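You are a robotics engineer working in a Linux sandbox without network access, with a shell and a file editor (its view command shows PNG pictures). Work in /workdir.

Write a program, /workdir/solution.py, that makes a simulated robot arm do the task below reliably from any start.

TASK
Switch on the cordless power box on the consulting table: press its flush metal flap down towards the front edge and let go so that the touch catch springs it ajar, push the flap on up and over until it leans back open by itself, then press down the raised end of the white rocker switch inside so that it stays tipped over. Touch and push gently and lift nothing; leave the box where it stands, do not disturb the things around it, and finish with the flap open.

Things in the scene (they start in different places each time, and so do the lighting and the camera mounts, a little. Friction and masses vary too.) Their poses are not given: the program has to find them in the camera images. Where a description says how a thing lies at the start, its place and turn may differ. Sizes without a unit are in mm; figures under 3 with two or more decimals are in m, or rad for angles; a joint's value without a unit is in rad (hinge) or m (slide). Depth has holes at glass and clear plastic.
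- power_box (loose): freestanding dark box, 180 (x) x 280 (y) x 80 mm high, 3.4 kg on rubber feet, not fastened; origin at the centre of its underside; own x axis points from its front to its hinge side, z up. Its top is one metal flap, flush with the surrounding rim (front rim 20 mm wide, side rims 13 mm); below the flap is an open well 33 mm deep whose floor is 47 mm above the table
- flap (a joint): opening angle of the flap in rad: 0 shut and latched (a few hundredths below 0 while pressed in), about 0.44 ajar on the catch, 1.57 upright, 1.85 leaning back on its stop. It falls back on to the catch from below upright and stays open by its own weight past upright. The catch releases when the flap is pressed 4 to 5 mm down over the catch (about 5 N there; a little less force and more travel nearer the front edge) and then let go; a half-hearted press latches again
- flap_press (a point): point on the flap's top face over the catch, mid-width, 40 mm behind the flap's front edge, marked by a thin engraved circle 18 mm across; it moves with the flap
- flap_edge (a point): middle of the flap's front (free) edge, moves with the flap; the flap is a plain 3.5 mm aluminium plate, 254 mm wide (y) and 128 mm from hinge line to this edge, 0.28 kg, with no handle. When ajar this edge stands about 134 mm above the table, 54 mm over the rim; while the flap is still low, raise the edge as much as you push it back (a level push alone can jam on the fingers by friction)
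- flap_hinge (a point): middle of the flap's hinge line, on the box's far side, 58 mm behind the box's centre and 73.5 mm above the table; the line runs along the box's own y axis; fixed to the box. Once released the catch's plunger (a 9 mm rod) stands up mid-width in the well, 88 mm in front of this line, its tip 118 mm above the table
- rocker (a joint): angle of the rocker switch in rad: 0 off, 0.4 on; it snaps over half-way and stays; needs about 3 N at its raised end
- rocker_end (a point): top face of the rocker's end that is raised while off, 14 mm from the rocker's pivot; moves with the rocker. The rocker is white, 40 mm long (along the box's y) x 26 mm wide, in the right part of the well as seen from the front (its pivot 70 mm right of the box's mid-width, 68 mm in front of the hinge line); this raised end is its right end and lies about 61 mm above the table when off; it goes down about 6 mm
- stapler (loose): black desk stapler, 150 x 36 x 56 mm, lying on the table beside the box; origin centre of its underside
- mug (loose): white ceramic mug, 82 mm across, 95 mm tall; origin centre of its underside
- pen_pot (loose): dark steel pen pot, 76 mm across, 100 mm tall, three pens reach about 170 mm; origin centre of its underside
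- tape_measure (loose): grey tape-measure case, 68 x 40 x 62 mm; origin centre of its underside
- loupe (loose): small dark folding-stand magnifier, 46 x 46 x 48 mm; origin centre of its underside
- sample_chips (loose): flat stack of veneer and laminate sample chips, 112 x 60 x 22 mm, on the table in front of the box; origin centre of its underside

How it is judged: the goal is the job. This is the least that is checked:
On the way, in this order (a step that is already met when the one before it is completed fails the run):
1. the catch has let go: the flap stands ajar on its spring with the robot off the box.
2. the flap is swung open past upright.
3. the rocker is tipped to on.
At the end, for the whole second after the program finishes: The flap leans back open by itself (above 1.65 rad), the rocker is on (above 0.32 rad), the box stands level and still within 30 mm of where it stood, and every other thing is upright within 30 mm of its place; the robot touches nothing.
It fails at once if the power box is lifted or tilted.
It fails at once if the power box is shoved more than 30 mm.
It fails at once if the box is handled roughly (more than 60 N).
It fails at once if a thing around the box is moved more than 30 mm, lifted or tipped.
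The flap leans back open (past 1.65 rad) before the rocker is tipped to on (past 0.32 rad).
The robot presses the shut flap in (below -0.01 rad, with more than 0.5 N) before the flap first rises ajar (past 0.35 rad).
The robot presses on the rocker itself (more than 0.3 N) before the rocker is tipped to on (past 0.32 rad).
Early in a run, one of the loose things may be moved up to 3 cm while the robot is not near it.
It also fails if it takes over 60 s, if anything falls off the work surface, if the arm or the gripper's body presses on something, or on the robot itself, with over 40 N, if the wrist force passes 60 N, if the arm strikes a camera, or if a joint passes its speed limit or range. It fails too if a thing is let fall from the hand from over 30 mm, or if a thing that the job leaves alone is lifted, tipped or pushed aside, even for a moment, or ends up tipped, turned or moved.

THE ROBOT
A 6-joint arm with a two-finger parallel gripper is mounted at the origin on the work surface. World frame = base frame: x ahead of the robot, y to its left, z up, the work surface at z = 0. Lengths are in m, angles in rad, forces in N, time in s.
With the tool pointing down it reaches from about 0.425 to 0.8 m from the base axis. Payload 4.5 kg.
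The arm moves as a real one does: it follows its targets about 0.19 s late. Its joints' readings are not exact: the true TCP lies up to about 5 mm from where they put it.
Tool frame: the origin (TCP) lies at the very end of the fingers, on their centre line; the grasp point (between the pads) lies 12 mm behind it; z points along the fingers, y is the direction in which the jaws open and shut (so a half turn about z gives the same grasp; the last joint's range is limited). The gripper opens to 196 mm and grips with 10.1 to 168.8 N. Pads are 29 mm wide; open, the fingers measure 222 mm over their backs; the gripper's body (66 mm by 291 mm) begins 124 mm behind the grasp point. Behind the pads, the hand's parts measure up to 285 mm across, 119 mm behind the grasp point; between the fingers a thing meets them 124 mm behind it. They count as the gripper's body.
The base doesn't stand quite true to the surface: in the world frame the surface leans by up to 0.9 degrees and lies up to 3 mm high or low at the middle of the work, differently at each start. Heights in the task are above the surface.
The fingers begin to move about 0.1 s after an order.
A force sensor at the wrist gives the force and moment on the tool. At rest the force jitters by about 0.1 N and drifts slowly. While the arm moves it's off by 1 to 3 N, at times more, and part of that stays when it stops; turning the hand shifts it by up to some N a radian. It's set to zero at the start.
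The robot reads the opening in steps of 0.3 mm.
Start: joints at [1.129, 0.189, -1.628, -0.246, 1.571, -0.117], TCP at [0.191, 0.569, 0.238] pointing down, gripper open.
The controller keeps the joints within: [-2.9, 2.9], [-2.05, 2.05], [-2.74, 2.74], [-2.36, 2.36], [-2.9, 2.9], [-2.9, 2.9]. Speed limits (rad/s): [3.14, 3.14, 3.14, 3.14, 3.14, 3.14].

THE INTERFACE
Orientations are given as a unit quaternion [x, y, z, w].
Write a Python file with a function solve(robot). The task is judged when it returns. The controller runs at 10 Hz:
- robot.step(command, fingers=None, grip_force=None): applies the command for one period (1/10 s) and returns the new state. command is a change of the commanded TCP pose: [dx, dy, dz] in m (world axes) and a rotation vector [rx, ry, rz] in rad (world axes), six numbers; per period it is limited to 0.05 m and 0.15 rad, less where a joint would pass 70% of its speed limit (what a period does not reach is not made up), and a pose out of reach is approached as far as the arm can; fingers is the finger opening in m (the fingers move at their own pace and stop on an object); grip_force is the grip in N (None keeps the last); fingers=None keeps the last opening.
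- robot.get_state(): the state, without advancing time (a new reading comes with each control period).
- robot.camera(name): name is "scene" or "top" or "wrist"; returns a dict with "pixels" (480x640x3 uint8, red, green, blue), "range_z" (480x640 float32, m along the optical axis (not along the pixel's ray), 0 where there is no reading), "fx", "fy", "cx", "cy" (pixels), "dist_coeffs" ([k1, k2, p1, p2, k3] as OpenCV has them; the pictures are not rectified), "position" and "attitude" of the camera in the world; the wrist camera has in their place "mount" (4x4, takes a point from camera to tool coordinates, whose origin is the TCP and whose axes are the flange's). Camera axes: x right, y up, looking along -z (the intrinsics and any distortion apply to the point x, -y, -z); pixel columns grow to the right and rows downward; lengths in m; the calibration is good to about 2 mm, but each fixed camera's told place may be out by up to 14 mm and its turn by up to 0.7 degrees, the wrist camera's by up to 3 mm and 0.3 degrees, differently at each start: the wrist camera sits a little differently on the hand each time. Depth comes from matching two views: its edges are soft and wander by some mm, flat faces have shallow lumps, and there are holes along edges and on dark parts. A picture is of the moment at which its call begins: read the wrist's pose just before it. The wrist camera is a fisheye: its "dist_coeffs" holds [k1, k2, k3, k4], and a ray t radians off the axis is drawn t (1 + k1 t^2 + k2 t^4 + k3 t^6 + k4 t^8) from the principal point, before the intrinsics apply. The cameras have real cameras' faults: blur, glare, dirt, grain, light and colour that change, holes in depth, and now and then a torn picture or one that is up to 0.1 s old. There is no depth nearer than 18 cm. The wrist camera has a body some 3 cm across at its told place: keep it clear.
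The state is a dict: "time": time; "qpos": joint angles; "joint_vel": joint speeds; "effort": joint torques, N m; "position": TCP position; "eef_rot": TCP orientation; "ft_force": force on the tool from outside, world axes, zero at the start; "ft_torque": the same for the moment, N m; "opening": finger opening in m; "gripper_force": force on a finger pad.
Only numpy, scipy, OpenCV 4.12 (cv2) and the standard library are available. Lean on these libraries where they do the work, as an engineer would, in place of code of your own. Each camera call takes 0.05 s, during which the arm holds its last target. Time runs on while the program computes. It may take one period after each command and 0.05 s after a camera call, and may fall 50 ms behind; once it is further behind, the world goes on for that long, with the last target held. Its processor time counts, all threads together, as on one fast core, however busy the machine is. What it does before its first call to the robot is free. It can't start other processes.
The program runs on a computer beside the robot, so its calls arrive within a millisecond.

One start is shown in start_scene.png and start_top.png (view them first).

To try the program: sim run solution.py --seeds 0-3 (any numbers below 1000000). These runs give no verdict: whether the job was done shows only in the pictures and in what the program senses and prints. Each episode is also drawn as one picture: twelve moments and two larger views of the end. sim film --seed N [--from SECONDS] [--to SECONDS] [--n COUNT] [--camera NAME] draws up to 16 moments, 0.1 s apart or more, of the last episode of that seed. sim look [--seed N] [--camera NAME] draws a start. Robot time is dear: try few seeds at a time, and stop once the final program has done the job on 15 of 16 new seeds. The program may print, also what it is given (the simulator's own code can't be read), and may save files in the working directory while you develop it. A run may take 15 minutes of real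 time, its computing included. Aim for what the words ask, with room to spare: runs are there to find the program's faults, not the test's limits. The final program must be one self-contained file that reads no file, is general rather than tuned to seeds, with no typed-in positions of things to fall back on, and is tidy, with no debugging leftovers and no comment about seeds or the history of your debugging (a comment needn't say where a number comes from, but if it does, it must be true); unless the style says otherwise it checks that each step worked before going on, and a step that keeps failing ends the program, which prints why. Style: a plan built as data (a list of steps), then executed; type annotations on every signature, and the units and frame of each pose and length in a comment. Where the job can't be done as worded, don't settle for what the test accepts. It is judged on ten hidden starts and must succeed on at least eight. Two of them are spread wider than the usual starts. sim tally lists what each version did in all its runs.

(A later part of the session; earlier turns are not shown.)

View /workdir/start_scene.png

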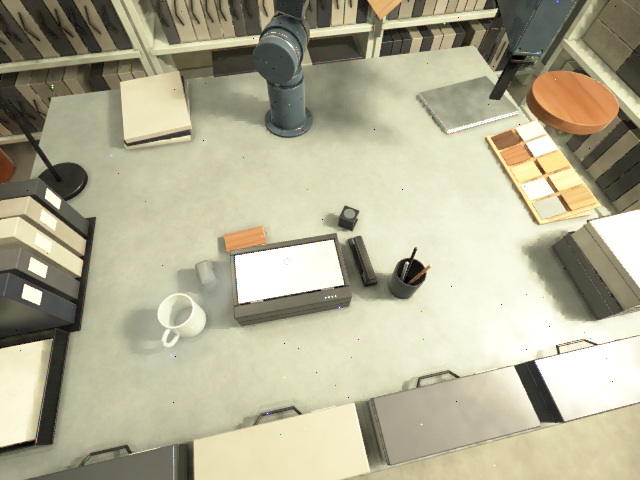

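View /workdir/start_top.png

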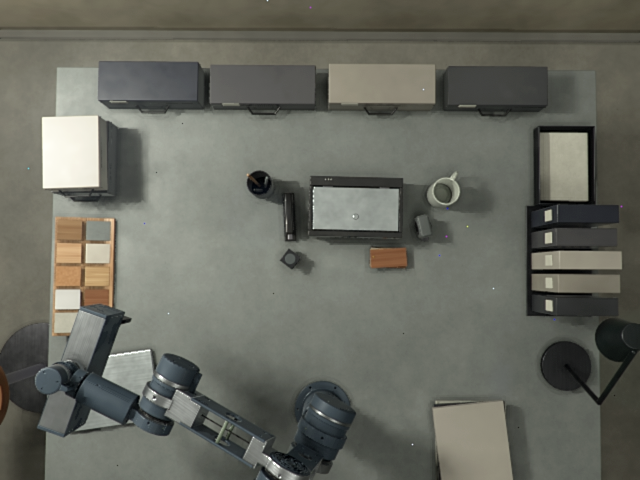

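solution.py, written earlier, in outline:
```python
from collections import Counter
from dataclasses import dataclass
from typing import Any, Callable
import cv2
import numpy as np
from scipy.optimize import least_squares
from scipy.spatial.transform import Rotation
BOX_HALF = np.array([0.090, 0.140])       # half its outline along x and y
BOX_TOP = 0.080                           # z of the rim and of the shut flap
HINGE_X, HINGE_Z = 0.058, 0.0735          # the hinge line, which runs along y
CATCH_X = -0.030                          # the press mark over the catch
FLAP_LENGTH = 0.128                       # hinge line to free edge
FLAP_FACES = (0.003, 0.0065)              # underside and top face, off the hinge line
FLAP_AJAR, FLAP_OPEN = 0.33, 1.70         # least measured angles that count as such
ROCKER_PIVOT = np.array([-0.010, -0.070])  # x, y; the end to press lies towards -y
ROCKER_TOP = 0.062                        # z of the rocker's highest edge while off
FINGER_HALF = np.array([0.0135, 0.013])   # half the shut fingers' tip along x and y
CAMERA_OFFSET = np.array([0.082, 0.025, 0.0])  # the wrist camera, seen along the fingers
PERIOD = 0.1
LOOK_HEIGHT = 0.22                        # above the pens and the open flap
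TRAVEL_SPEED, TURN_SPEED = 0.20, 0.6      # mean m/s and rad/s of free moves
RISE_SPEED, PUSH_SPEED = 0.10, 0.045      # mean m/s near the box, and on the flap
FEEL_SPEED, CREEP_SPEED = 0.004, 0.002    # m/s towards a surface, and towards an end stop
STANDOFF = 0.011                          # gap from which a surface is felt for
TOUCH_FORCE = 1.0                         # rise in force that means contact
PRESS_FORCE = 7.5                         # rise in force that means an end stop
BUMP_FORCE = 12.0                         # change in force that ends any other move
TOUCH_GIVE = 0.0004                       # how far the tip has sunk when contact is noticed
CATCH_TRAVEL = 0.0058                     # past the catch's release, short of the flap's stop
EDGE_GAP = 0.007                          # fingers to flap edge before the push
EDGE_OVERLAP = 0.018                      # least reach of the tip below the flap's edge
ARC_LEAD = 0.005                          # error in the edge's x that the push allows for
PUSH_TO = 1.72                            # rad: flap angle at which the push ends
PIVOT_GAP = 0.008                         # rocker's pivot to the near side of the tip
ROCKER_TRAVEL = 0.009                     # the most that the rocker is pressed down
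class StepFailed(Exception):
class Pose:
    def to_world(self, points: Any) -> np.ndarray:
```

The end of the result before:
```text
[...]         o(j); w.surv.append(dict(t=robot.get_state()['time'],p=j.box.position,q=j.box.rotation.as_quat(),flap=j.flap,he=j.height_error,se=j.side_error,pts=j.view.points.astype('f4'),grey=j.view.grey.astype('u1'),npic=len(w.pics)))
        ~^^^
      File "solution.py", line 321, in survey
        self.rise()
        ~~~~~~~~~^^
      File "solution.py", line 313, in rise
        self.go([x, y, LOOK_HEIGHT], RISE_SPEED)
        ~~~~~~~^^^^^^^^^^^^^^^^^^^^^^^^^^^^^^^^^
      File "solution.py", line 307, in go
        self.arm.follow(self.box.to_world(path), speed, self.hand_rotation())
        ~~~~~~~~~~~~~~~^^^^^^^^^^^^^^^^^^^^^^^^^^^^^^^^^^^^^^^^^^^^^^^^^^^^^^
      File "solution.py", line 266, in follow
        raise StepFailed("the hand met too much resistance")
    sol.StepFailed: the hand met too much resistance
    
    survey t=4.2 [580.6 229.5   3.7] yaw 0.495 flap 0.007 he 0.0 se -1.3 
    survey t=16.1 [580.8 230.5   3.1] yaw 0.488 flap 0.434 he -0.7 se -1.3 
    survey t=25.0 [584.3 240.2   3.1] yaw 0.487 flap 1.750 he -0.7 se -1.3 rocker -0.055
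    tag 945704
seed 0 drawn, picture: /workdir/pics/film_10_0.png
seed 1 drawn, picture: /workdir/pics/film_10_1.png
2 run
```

```bash
cd /workdir; cat > dev/show.py <<'E'
import sys;sys.path.insert(0,'.')
import pickle
from solution import *
np.set_printoptions(precision=1,suppress=True,linewidth=150)
log,pics,sv=pickle.load(open(f'dev/r_{sys.argv[1]}.pkl','rb'))
B=Pose(sv[1]['p'],Rotation.from_quat(sv[1]['q']))
for s,c in log:
    if float(sys.argv[2])<s['time']<float(sys.argv[3]): print('%.1f'%s['time'],B.to_local(s['position'])*1e3,B.rotation.inv().apply(s['ft_force']))
E
cat > dev/well.py <<'E'
import sys;sys.path.insert(0,'.')
import pickle
from solution import *
def ortho(s,c,B,img,z=.08,sc=2500,hx=.11,hy=.16):
    X,Y=np.meshgrid(np.arange(hx,-hx,-1/sc),np.arange(hy,-hy,-1/sc),indexing='ij')
    P=B.to_world(np.stack([X,Y,X*0+z],-1).reshape(-1,3))
    P=Pose(s['position'],Rotation.from_quat(s['eef_rot'])).to_local(P)
    P=(P-c['mount'][:3,3])@c['mount'][:3,:3]*[1,-1,-1]
    K=np.array([[c['fx'],0,c['cx']],[0,c['fy'],c['cy']],[0,0,1]])
    uv=cv2.fisheye.distortPoints((P[:,:2]/P[:,2:])[:,None],K,c['dist_coeffs']).reshape(*X.shape,2).astype(np.float32)
    return cv2.remap(img,uv,None,cv2.INTER_CUBIC)
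rows=[]
for t in sys.argv[2:]:
    log,pics,sv=pickle.load(open(f'dev/r_{t}.pkl','rb'))
    B=Pose(sv[1]['p'],Rotation.from_quat(sv[1]['q'])); v=sv[int(sys.argv[1])]
    _,s,c=pics[v['npic']-1]
    im=ortho(s,c,B,c['pixels'][...,::-1].copy(),z=.058)
    P=B.to_local(Pose(v['p'],Rotation.from_quat(v['q'])).to_world(v['pts']))
    hm=np.zeros_like(im);px=lambda x,y:(round((.16-y)*2500),round((.11-x)*2500))
    col=cv2.applyColorMap(np.clip((P[:,2]-.04)/.045*255,0,255).astype('u1')[:,None],cv2.COLORMAP_JET)[:,0]
    for i in np.argsort(P[:,2]): cv2.circle(hm,px(*P[i,:2]),4,col[i].tolist(),-1)
    for a in(im,hm): cv2.rectangle(a,px(.003,-.05),px(-.023,-.09),(255,0,255));cv2.rectangle(a,px(.09,.14),px(-.09,-.14),(255,0,255))
    rows.append(np.hstack([im,hm]))
cv2.imwrite('dev/o.png',np.vstack(rows))
E
python3 dev/show.py 929721 8 40; python3 dev/well.py 2 929721 945704
```

View /workdir/dev/o.png

View /workdir/pics/film_10_0.png

```text
8.1 [-43.9  -0.   90.1] [ 5.3 -4.6 -0.1]
8.2 [-43.9  -0.1  89.9] [ 5.2 -4.7  0.1]
8.2 [-43.9  -0.1  89.6] [ 5.2 -5.   0.3]
8.3 [-43.9  -0.1  89.2] [ 5.  -5.1  0.5]
8.4 [-43.9  -0.1  88.8] [ 5.  -4.8  0.4]
8.6 [-43.9  -0.1  88.4] [ 5.  -4.9  0.1]
8.7 [-43.9  -0.1  88. ] [ 5.1 -5.2 -0. ]
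8.8 [-43.9  -0.1  87.6] [ 5.1 -4.8  0.1]
8.8 [-43.9  -0.1  87.2] [ 5.  -4.8  0. ]
8.9 [-43.9  -0.1  86.8] [ 4.7 -4.9  0.2]
9.1 [-43.9  -0.1  86.4] [ 4.8 -5.2  0.1]
9.2 [-43.9  -0.1  86. ] [ 4.9 -5.   0.2]
9.2 [-43.9  -0.1  85.6] [ 4.8 -5.   0.4]
9.3 [-43.9  -0.1  85.2] [ 5.1 -5.   0.2]
9.4 [-43.9  -0.1  84.8] [ 4.9 -4.9  0.2]
9.6 [-43.9  -0.1  84.4] [ 5.  -5.   0.1]
9.7 [-43.9  -0.1  84. ] [ 4.9 -5.3  0.3]
9.8 [-43.9  -0.1  83.6] [ 4.8 -5.4  0.2]
9.8 [-43.9  -0.2  83.2] [ 5.1 -5.1  0.4]
9.9 [-43.9  -0.2  82.8] [ 4.9 -5.1  0.4]
10.1 [-43.9  -0.2  82.4] [ 4.7 -5.2  0.2]
10.2 [-43.9  -0.2  82. ] [ 5.  -4.9  0.2]
10.2 [-43.9  -0.2  81.6] [ 4.7 -5.1  0.5]
10.3 [-43.9  -0.2  81.2] [ 5.  -5.3  0.2]
10.4 [-43.9  -0.2  80.8] [ 4.9 -4.9  0.2]
10.6 [-43.9  -0.2  80.4] [ 5.1 -4.9  0.3]
10.7 [-43.9  -0.2  80. ] [ 5.1 -5.   0.5]
10.8 [-43.9  -0.2  79.6] [ 4.4 -4.9  1. ]
10.8 [-43.9  -0.2  79.3] [ 3.1 -4.5  2.5]
10.9 [-44.   -0.2  78.9] [ 2.5 -4.4  3.3]
11.1 [-44.   -0.2  78.5] [ 1.7 -4.2  4. ]
11.2 [-44.   -0.2  78. ] [ 1.2 -4.4  3.9]
11.2 [-44.   -0.2  77.6] [ 1.  -4.5  4.1]
11.3 [-44.   -0.2  77.2] [ 0.5 -4.5  4.1]
11.4 [-44.   -0.2  76.8] [ 0.4 -4.5  3.9]
11.6 [-44.   -0.2  76.4] [ 0.5 -4.2  4.2]
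11.7 [-44.   -0.3  76.1] [ 0.4 -4.2  4.2]
11.8 [-44.   -0.3  75.8] [ 0.4 -4.5  4.1]
11.8 [-44.   -0.3  75.6] [ 0.5 -4.3  4.1]
11.9 [-44.   -0.3  75.5] [ 0.6 -4.2  3.8]
12.1 [-44.   -0.3  75.3] [ 0.3 -4.1  3.9]
12.2 [-43.9  -0.3  75.1] [ 2.  -4.   4.7]
12.2 [-43.9  -0.3  75. ] [ 0.3 -3.6  5.1]
12.3 [-43.9  -0.3  74.8] [ 0.4 -3.7  5. ]
12.4 [-43.9  -0.3  74.6] [ 0.1 -3.7  5.2]
12.6 [-43.9  -0.3  74.4] [ 0.3 -3.6  5.2]
12.7 [-43.9  -0.3  74.2] [ 0.4 -3.6  5.2]
12.8 [-43.9  -0.3  74. ] [ 0.3 -3.7  5.1]
12.8 [-43.9  -0.3  74. ] [ 0.3 -3.6  5. ]
12.9 [-43.9  -0.3  74. ] [ 0.3 -3.6  4.9]
13.1 [-43.9  -0.3  74. ] [ 2.7 -4.3  5. ]
13.2 [-44.   -0.3  74.3] [ 4.7 -4.9  4.3]
13.2 [-43.9  -0.3  75.9] [ 5.  -5.   3.9]
13.3 [-43.8  -0.2  78.9] [ 6.6 -5.1  3.3]
13.4 [-43.6  -0.2  82.9] [ 7.2 -4.6  2.8]
13.6 [-43.7  -0.1  87.7] [ 7.1 -4.7  1.8]
13.7 [-43.9   0.1  93.1] [ 6.8 -5.2  1.1]
13.8 [-43.9   0.2  99.1] [ 6.9 -4.8  1.3]
13.8 [-43.9   0.2 105.3] [ 6.4 -4.7  1.4]
13.9 [-43.9   0.1 111.5] [ 5.5 -4.8  1.1]
14.1 [-43.9   0.1 117.4] [ 6.  -4.4  0.8]
14.2 [-43.9   0.  122.7] [ 6.  -4.1  0.7]
14.2 [-44.    0.  127.1] [ 5.6 -4.9  0.9]
14.3 [-44.    0.  130.5] [ 5.7 -4.9  0.9]
14.4 [-44.    0.  132.7] [ 5.5 -5.   0.5]
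14.6 [-44.3   0.1 134.9] [ 4.8 -5.  -1. ]
14.7 [-44.3   0.1 140. ] [ 4.7 -5.1 -1.1]
14.8 [-44.    0.1 148.5] [ 4.8 -5.2 -0.7]
14.8 [-43.8  -0.  159.7] [ 4.5 -4.9 -1. ]
14.9 [-43.7  -0.  172.6] [ 4.5 -5.1 -0.4]
15.1 [-43.5  -0.1 185.9] [ 4.6 -5.5  0.8]
15.2 [-43.5  -0.1 198.3] [ 4.1 -4.6  0.4]
15.2 [-43.5  -0.1 208.3] [ 5.1 -4.6  0.9]
15.3 [-43.8   0.  214.6] [ 5.5 -5.3  0.5]
15.4 [-45.6   0.8 217.4] [ 5.7 -5.1 -0.6]
15.6 [-49.6   3.4 219.1] [ 5.7 -6.2 -0. ]
15.7 [-56.8   8.2 219.3] [ 6.2 -5.8 -0.4]
15.8 [-65.3  13.8 219.3] [ 5.6 -5.1 -0.1]
15.8 [-73.   19.  219.3] [ 4.2 -4.4  0. ]
15.9 [-78.3  22.5 219.3] [ 4.3 -3.9 -0.1]
16.1 [-80.8  24.1 219.3] [ 4.6 -4.8  0. ]
16.1 [-81.8  24.7 219.2] [ 4.9 -4.8 -0.1]
16.2 [-82.2  24.9 219.1] [ 5.  -4.9 -0. ]
16.4 [-82.3  24.9 219.1] [ 4.9 -4.8  0.1]
16.4 [-82.4  25.  219.1] [ 4.8 -4.8 -0. ]
16.7 [-82.4  25.  219.1] [ 4.9 -4.8  0.1]
16.8 [-82.5  24.3 219.1] [ 5.2 -4.2  0.1]
16.9 [-83.   21.6 219. ] [ 5.7 -4.3  0.2]
17.0 [-83.6  17.  219.2] [ 4.9 -4.9 -0.1]
17.1 [-83.9  11.5 220. ] [ 5.4 -4.6  0.5]
17.2 [-84.2   6.4 220.7] [ 5.1 -5.5 -0. ]
17.3 [-84.5   3.  220.8] [ 4.6 -5.4  0.2]
17.4 [-84.4   1.3 220. ] [ 4.7 -5.3  0.9]
17.5 [-84.3   0.6 216.3] [ 4.7 -5.2  0.7]
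17.6 [-84.4   0.4 209.3] [ 4.7 -4.6 -0.2]
17.7 [-84.4   0.2 199.6] [ 4.1 -4.7  0.7]
17.8 [-84.3   0.  187.8] [ 5.1 -4.8  1.1]
17.9 [-84.3  -0.2 174.5] [ 5.1 -4.2  0. ]
18.0 [-84.3  -0.4 160.2] [ 4.4 -4.3  0.1]
18.1 [-84.3  -0.4 145.7] [ 4.3 -5.2  0. ]
18.2 [-84.4  -0.4 131.6] [ 4.4 -5.8 -0.9]
18.3 [-84.5  -0.3 118.8] [ 5.8 -5.1 -0.1]
18.4 [-84.6  -0.3 107.9] [ 5.1 -4.7 -0.4]
18.5 [-84.8  -0.2  99.7] [ 4.7 -5.1 -0.7]
18.6 [-84.9  -0.1  94.6] [ 4.4 -4.7 -0.5]
18.7 [-84.6   0.   92.5] [ 4.9 -4.9 -0.4]
18.8 [-84.    0.2  91.7] [ 4.8 -4.6 -0. ]
18.9 [-83.5   0.5  90.9] [ 4.7 -4.9 -0.4]
19.0 [-81.8   0.5  90.9] [ 4.7 -5.5 -0.1]
19.1 [-79.6   0.4  91.2] [ 4.9 -4.9 -0.4]
19.2 [-77.1   0.3  92.4] [ 4.8 -4.9  0. ]
19.3 [-75.5   0.3  94. ] [ 4.4 -4.8 -0.1]
19.4 [-74.    0.4  96.3] [ 4.5 -5.3 -1. ]
19.5 [-72.    0.4  99.8] [ 4.9 -4.7 -0.2]
19.6 [-69.9   0.3 103.7] [ 5.2 -4.4 -0.3]
19.7 [-68.    0.4 107.7] [ 3.8 -5.2 -1.5]
19.8 [-65.7   0.4 112.1] [ 3.6 -4.4 -1.1]
19.9 [-63.    0.4 116.8] [ 3.2 -5.  -1. ]
20.0 [-60.2   0.4 121.7] [ 4.1 -4.6 -1.1]
20.1 [-57.1   0.4 126.6] [ 4.1 -5.1 -1. ]
20.2 [-53.7   0.4 131.4] [ 4.  -5.1 -0.7]
20.3 [-49.9   0.4 136.6] [ 4.  -4.7 -0.8]
20.4 [-45.6   0.3 141.9] [ 4.  -4.9 -0.3]
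20.5 [-41.4   0.3 146.4] [ 4.  -5.1 -0.9]
20.6 [-36.8   0.4 150.7] [ 4.6 -4.8 -0.7]
20.7 [-31.9   0.4 154.8] [ 4.5 -4.7 -1.2]
20.8 [-26.8   0.4 158.8] [ 3.9 -5.1 -0.4]
20.9 [-21.4   0.4 162.5] [ 4.  -4.9 -1.1]
21.0 [-15.9   0.4 166. ] [ 3.8 -5.  -0.3]
21.1 [-10.2   0.4 169.2] [ 4.6 -4.7 -0.2]
21.2 [ -4.5   0.4 172.1] [ 4.4 -4.9  0.2]
21.3 [  1.3   0.4 174.6] [ 4.  -4.1 -0.6]
21.4 [  7.1   0.4 176.8] [ 4.6 -4.3 -0.3]
21.5 [ 12.8   0.4 178.7] [ 4.5 -4.7 -0.7]
21.6 [ 18.4   0.4 180.3] [ 4.9 -4.7 -0.2]
21.7 [ 23.9   0.4 181.6] [ 4.4 -5.1 -0.3]
21.8 [ 29.2   0.4 182.5] [ 4.9 -4.5  0. ]
21.9 [ 34.2   0.4 183.3] [ 4.6 -4.9  0.3]
22.0 [ 39.    0.4 183.8] [ 4.5 -4.6  0.3]
22.1 [ 43.5   0.4 184.1] [ 4.8 -5.1  0.5]
22.2 [ 47.5   0.4 184.2] [ 4.9 -4.7 -0.3]
22.3 [ 51.2   0.4 184.3] [ 5.  -4.4 -0. ]
22.4 [ 54.5   0.4 184.3] [ 4.7 -4.4  0.1]
22.5 [ 57.3   0.4 184.3] [ 4.9 -4.7  0.1]
22.6 [ 59.7   0.4 184.3] [ 4.6 -4.8  0.2]
22.7 [ 61.5   0.4 184.3] [ 4.9 -4.8 -0.1]
22.8 [ 62.9   0.4 184.3] [ 5.1 -4.6 -0.2]
22.9 [ 63.6   0.4 184.3] [ 5.  -4.6  0. ]
23.0 [ 64.    0.4 184.3] [ 4.9 -4.8  0.1]
23.1 [ 64.1   0.4 184.3] [ 4.9 -4.7  0.1]
23.2 [ 64.2   0.4 184.3] [ 4.8 -4.8  0.1]
23.3 [ 64.2   0.4 184.3] [ 4.9 -4.8  0.1]
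23.4 [ 64.2   0.4 184.3] [ 4.9 -4.8  0. ]
23.5 [ 64.    0.5 185. ] [ 4.9 -4.5 -1.1]
23.6 [ 63.9   0.6 188.8] [ 5.4 -5.  -1. ]
23.7 [ 64.2   0.6 196. ] [ 4.1 -4.9 -0. ]
23.8 [ 64.4   0.7 204.4] [ 5.4 -4.5 -0.1]
23.9 [ 64.6   0.8 212. ] [ 5.1 -4.6  0.4]
24.0 [ 64.2   0.8 217.2] [ 5.4 -5.1  0.5]
24.1 [ 60.9   1.2 220. ] [ 7.1 -4.9  0.5]
24.2 [ 50.4   2.9 220.8] [ 7.  -5.2  0.3]
24.3 [ 32.8   5.8 221. ] [ 6.7 -5.1 -0.4]
24.4 [ 10.4   9.6 221.7] [ 5.2 -4.8 -0.4]
24.5 [-14.1  13.8 222.4] [ 4.7 -5.7 -0. ]
24.6 [-38.5  18.  222.5] [ 3.9 -4.7  0.9]
24.7 [-58.6  21.5 222.3] [ 2.5 -4.5 -0.2]
24.8 [-71.7  23.8 222. ] [ 2.6 -4.2  0.2]
24.9 [-77.8  24.8 221.6] [ 3.9 -4.6 -0.1]
25.0 [-80.2  25.2 221.2] [ 4.5 -5.  -0.1]
25.1 [-81.2  25.3 220.9] [ 4.8 -5.  -0.1]
25.2 [-81.5  25.4 220.8] [ 5.1 -4.9 -0.1]
25.3 [-81.7  25.4 220.8] [ 5.1 -5.  -0.1]
25.6 [-81.8  25.1 220.7] [ 4.5 -4.5  0.5]
25.6 [-80.   22.  220.5] [ 3.4 -3.1 -0.4]
25.8 [-72.4  12.3 220.9] [ 3.1 -3.   1.2]
25.9 [-60.5  -3.5 221.2] [ 4.2 -4.3  0.3]
25.9 [-45.7 -23.5 221.4] [ 5.2 -4.4  0.7]
26.1 [-30.4 -44.7 221.5] [ 4.8 -6.2  0.2]
26.1 [-17.2 -63.3 221.2] [ 6.5 -7.1 -0.3]
26.2 [ -8.5 -75.8 220.8] [ 6.  -6.8  0.5]
26.4 [ -4.3 -81.8 219.6] [ 5.6 -6.   0.5]
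26.4 [ -2.1 -84.2 217.1] [ 5.2 -5.5  1.1]
26.6 [ -1.3 -85.  211.4] [ 5.  -4.9  0.6]
26.6 [ -1.2 -85.3 202.5] [ 4.9 -4.5  0.7]
26.8 [ -1.2 -85.5 191.8] [ 5.  -5.5  0.3]
26.9 [ -1.1 -85.7 179.5] [ 3.6 -4.9  0.2]
26.9 [ -1.2 -85.9 165.9] [ 4.7 -4.8  0.3]
27.1 [ -1.2 -86.1 151.7] [ 4.7 -5.3  0.2]
27.1 [ -1.2 -86.1 137.4] [ 5.2 -5.3  0.2]
27.2 [ -1.3 -86.1 123.3] [ 5.1 -5.3 -0.7]
27.4 [ -1.3 -86.1 110.2] [ 4.9 -4.5 -0.6]
27.4 [ -1.4 -86.1  98.5] [ 5.  -4.8  0.2]
27.6 [ -1.6 -86.   88.7] [ 4.9 -4.4 -0.9]
27.6 [ -1.7 -85.9  81.4] [ 4.6 -5.  -0.6]
27.8 [ -1.6 -85.7  77. ] [ 4.7 -5.  -0.3]
27.9 [ -1.5 -85.6  75.1] [ 4.4 -4.9 -0.1]
27.9 [ -1.4 -85.5  74.4] [ 4.7 -5.   0.2]
28.1 [ -1.4 -85.4  74.2] [ 4.6 -4.8  0.3]
28.1 [ -1.4 -85.4  74. ] [ 4.8 -4.9 -0.1]
28.2 [ -1.4 -85.4  73.9] [ 4.7 -4.9 -0. ]
28.4 [ -1.4 -85.4  73.9] [ 4.6 -4.9  0.1]
28.4 [ -1.4 -85.4  73.8] [ 4.6 -4.7  0.2]
28.6 [ -1.5 -85.4  73.6] [ 4.7 -4.8  0.1]
28.6 [ -1.5 -85.4  73.3] [ 5.1 -4.9  0.2]
28.8 [ -1.5 -85.4  72.9] [ 4.6 -4.8  0.1]
28.9 [ -1.5 -85.4  72.5] [ 4.9 -4.6  0.1]
28.9 [ -1.5 -85.4  72.1] [ 4.9 -4.6  0.2]
29.1 [ -1.5 -85.4  71.7] [ 4.6 -4.6  0.2]
29.1 [ -1.5 -85.4  71.3] [ 5.  -5.   0.2]
29.2 [ -1.5 -85.5  70.9] [ 4.6 -4.8  0.1]
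29.4 [ -1.5 -85.5  70.5] [ 4.9 -4.7  0.5]
29.4 [ -1.5 -85.5  70.1] [ 4.7 -4.7  0.1]
29.6 [ -1.5 -85.5  69.7] [ 4.8 -4.7 -0.1]
29.6 [ -1.5 -85.5  69.3] [ 4.9 -4.8 -0.3]
29.8 [ -1.5 -85.5  68.9] [ 5.  -4.5  0. ]
29.9 [ -1.5 -85.5  68.5] [ 5.1 -4.4 -0.1]
29.9 [ -1.5 -85.5  68.1] [ 4.8 -4.6 -0.1]
30.1 [ -1.5 -85.5  67.7] [ 5.  -4.5 -0. ]
30.1 [ -1.5 -85.5  67.3] [ 4.8 -4.9  0.3]
30.2 [ -1.5 -85.5  66.9] [ 4.9 -4.6 -0. ]
30.4 [ -1.5 -85.5  66.5] [ 5.2 -4.6 -0.1]
30.4 [ -1.5 -85.5  66.1] [ 5.  -4.8  0.1]
30.6 [ -1.5 -85.5  65.7] [ 5.1 -5.1  0.1]
30.6 [ -1.5 -85.5  65.3] [ 5.2 -4.7  0.2]
30.8 [ -1.5 -85.5  64.9] [ 4.8 -4.6  0.3]
30.9 [ -1.5 -85.6  64.5] [ 5.3 -4.6  0.4]
30.9 [ -1.5 -85.6  64.1] [ 4.8 -4.8  0.7]
31.1 [ -1.5 -85.6  63.7] [ 4.9 -4.7  0.2]
31.1 [ -1.5 -85.6  63.3] [ 5.  -4.9  0.5]
31.2 [ -1.5 -85.6  62.9] [ 5.3 -4.8 -0. ]
31.4 [ -1.5 -85.6  62.5] [ 5.1 -4.8  0.3]
31.4 [ -1.4 -85.6  62.3] [ 3.6 -4.2  3.5]
31.6 [ -1.5 -85.7  61.9] [ 4.3 -5.   2.3]
31.6 [ -1.5 -85.8  61.6] [ 4.4 -5.7  2.2]
31.8 [ -1.5 -85.9  61.4] [ 4.1 -5.7  2.6]
31.9 [ -1.5 -85.9  61.2] [ 4.  -6.1  3.2]
31.9 [ -1.5 -86.   61. ] [ 3.7 -6.7  3.6]
32.0 [ -1.4 -86.   60.8] [ 3.7 -7.4  4.2]
32.1 [ -1.6 -85.9  60.4] [ 5.5 -6.   1.6]
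32.2 [ -1.7 -85.7  60. ] [ 5.4 -5.9  1.2]
32.4 [ -1.7 -85.7  59.9] [ 4.7 -6.1  1.5]
32.5 [ -1.7 -85.7  59.7] [ 4.6 -6.5  1.7]
32.5 [ -1.6 -85.8  59.6] [ 4.1 -6.9  2.3]
32.6 [ -1.6 -85.8  59.4] [ 4.1 -7.2  2.6]
32.8 [ -1.7 -85.2  58.9] [ 5.1 -4.9  0.7]
32.9 [ -1.7 -85.3  58.7] [ 4.5 -5.   0.5]
33.0 [ -1.6 -85.3  58.6] [ 4.8 -4.7  0.5]
33.0 [ -1.5 -85.3  58.5] [ 4.8 -4.7  0.7]
33.1 [ -1.5 -85.4  58.3] [ 4.9 -4.7  0.6]
33.2 [ -1.5 -85.4  58.1] [ 4.9 -4.6  0.6]
33.4 [ -1.5 -85.5  58. ] [ 5.2 -4.8  0.5]
33.5 [ -1.5 -85.6  57.8] [ 4.8 -4.5  0.6]
33.5 [ -1.5 -85.6  57.6] [ 4.9 -4.7  0.4]
33.6 [ -1.5 -85.6  57.4] [ 5.  -4.6  0.5]
33.8 [ -1.5 -85.6  57.2] [ 5.  -4.8  0.3]
33.9 [ -1.6 -85.7  57. ] [ 4.9 -4.9  0.4]
34.0 [ -1.6 -85.7  56.8] [ 4.8 -4.8  0.5]
34.0 [ -1.6 -85.7  56.6] [ 4.8 -4.8  0.4]
34.1 [ -1.6 -85.7  56.4] [ 5.2 -4.8  0.4]
34.2 [ -1.6 -85.7  56.2] [ 4.8 -4.9  0.5]
34.4 [ -1.6 -85.7  56. ] [ 5.2 -4.8  0.3]
34.5 [ -1.6 -85.7  55.8] [ 4.9 -5.   0.3]
34.5 [ -1.6 -85.7  55.6] [ 4.9 -4.8  0.5]
34.6 [ -1.6 -85.7  55.4] [ 5.  -4.9  0.6]
34.8 [ -1.6 -85.7  55.2] [ 5.1 -4.7  0.5]
34.9 [ -1.6 -85.7  55. ] [ 5.1 -4.7  0.4]
35.0 [ -1.6 -85.7  54.8] [ 5.1 -4.9  0.4]
35.0 [ -1.5 -85.7  54.7] [ 2.9 -3.7  3.8]
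35.1 [ -1.5 -85.7  54.6] [-0.3 -2.3  8.6]
35.2 [ -1.5 -85.8  54.6] [-2.2 -1.5 11.4]
35.4 [ -1.5 -85.8  54.6] [-2.1 -1.5 11.4]
35.5 [ -1.8 -85.6  54.8] [ 5.  -4.9 -0.1]
```

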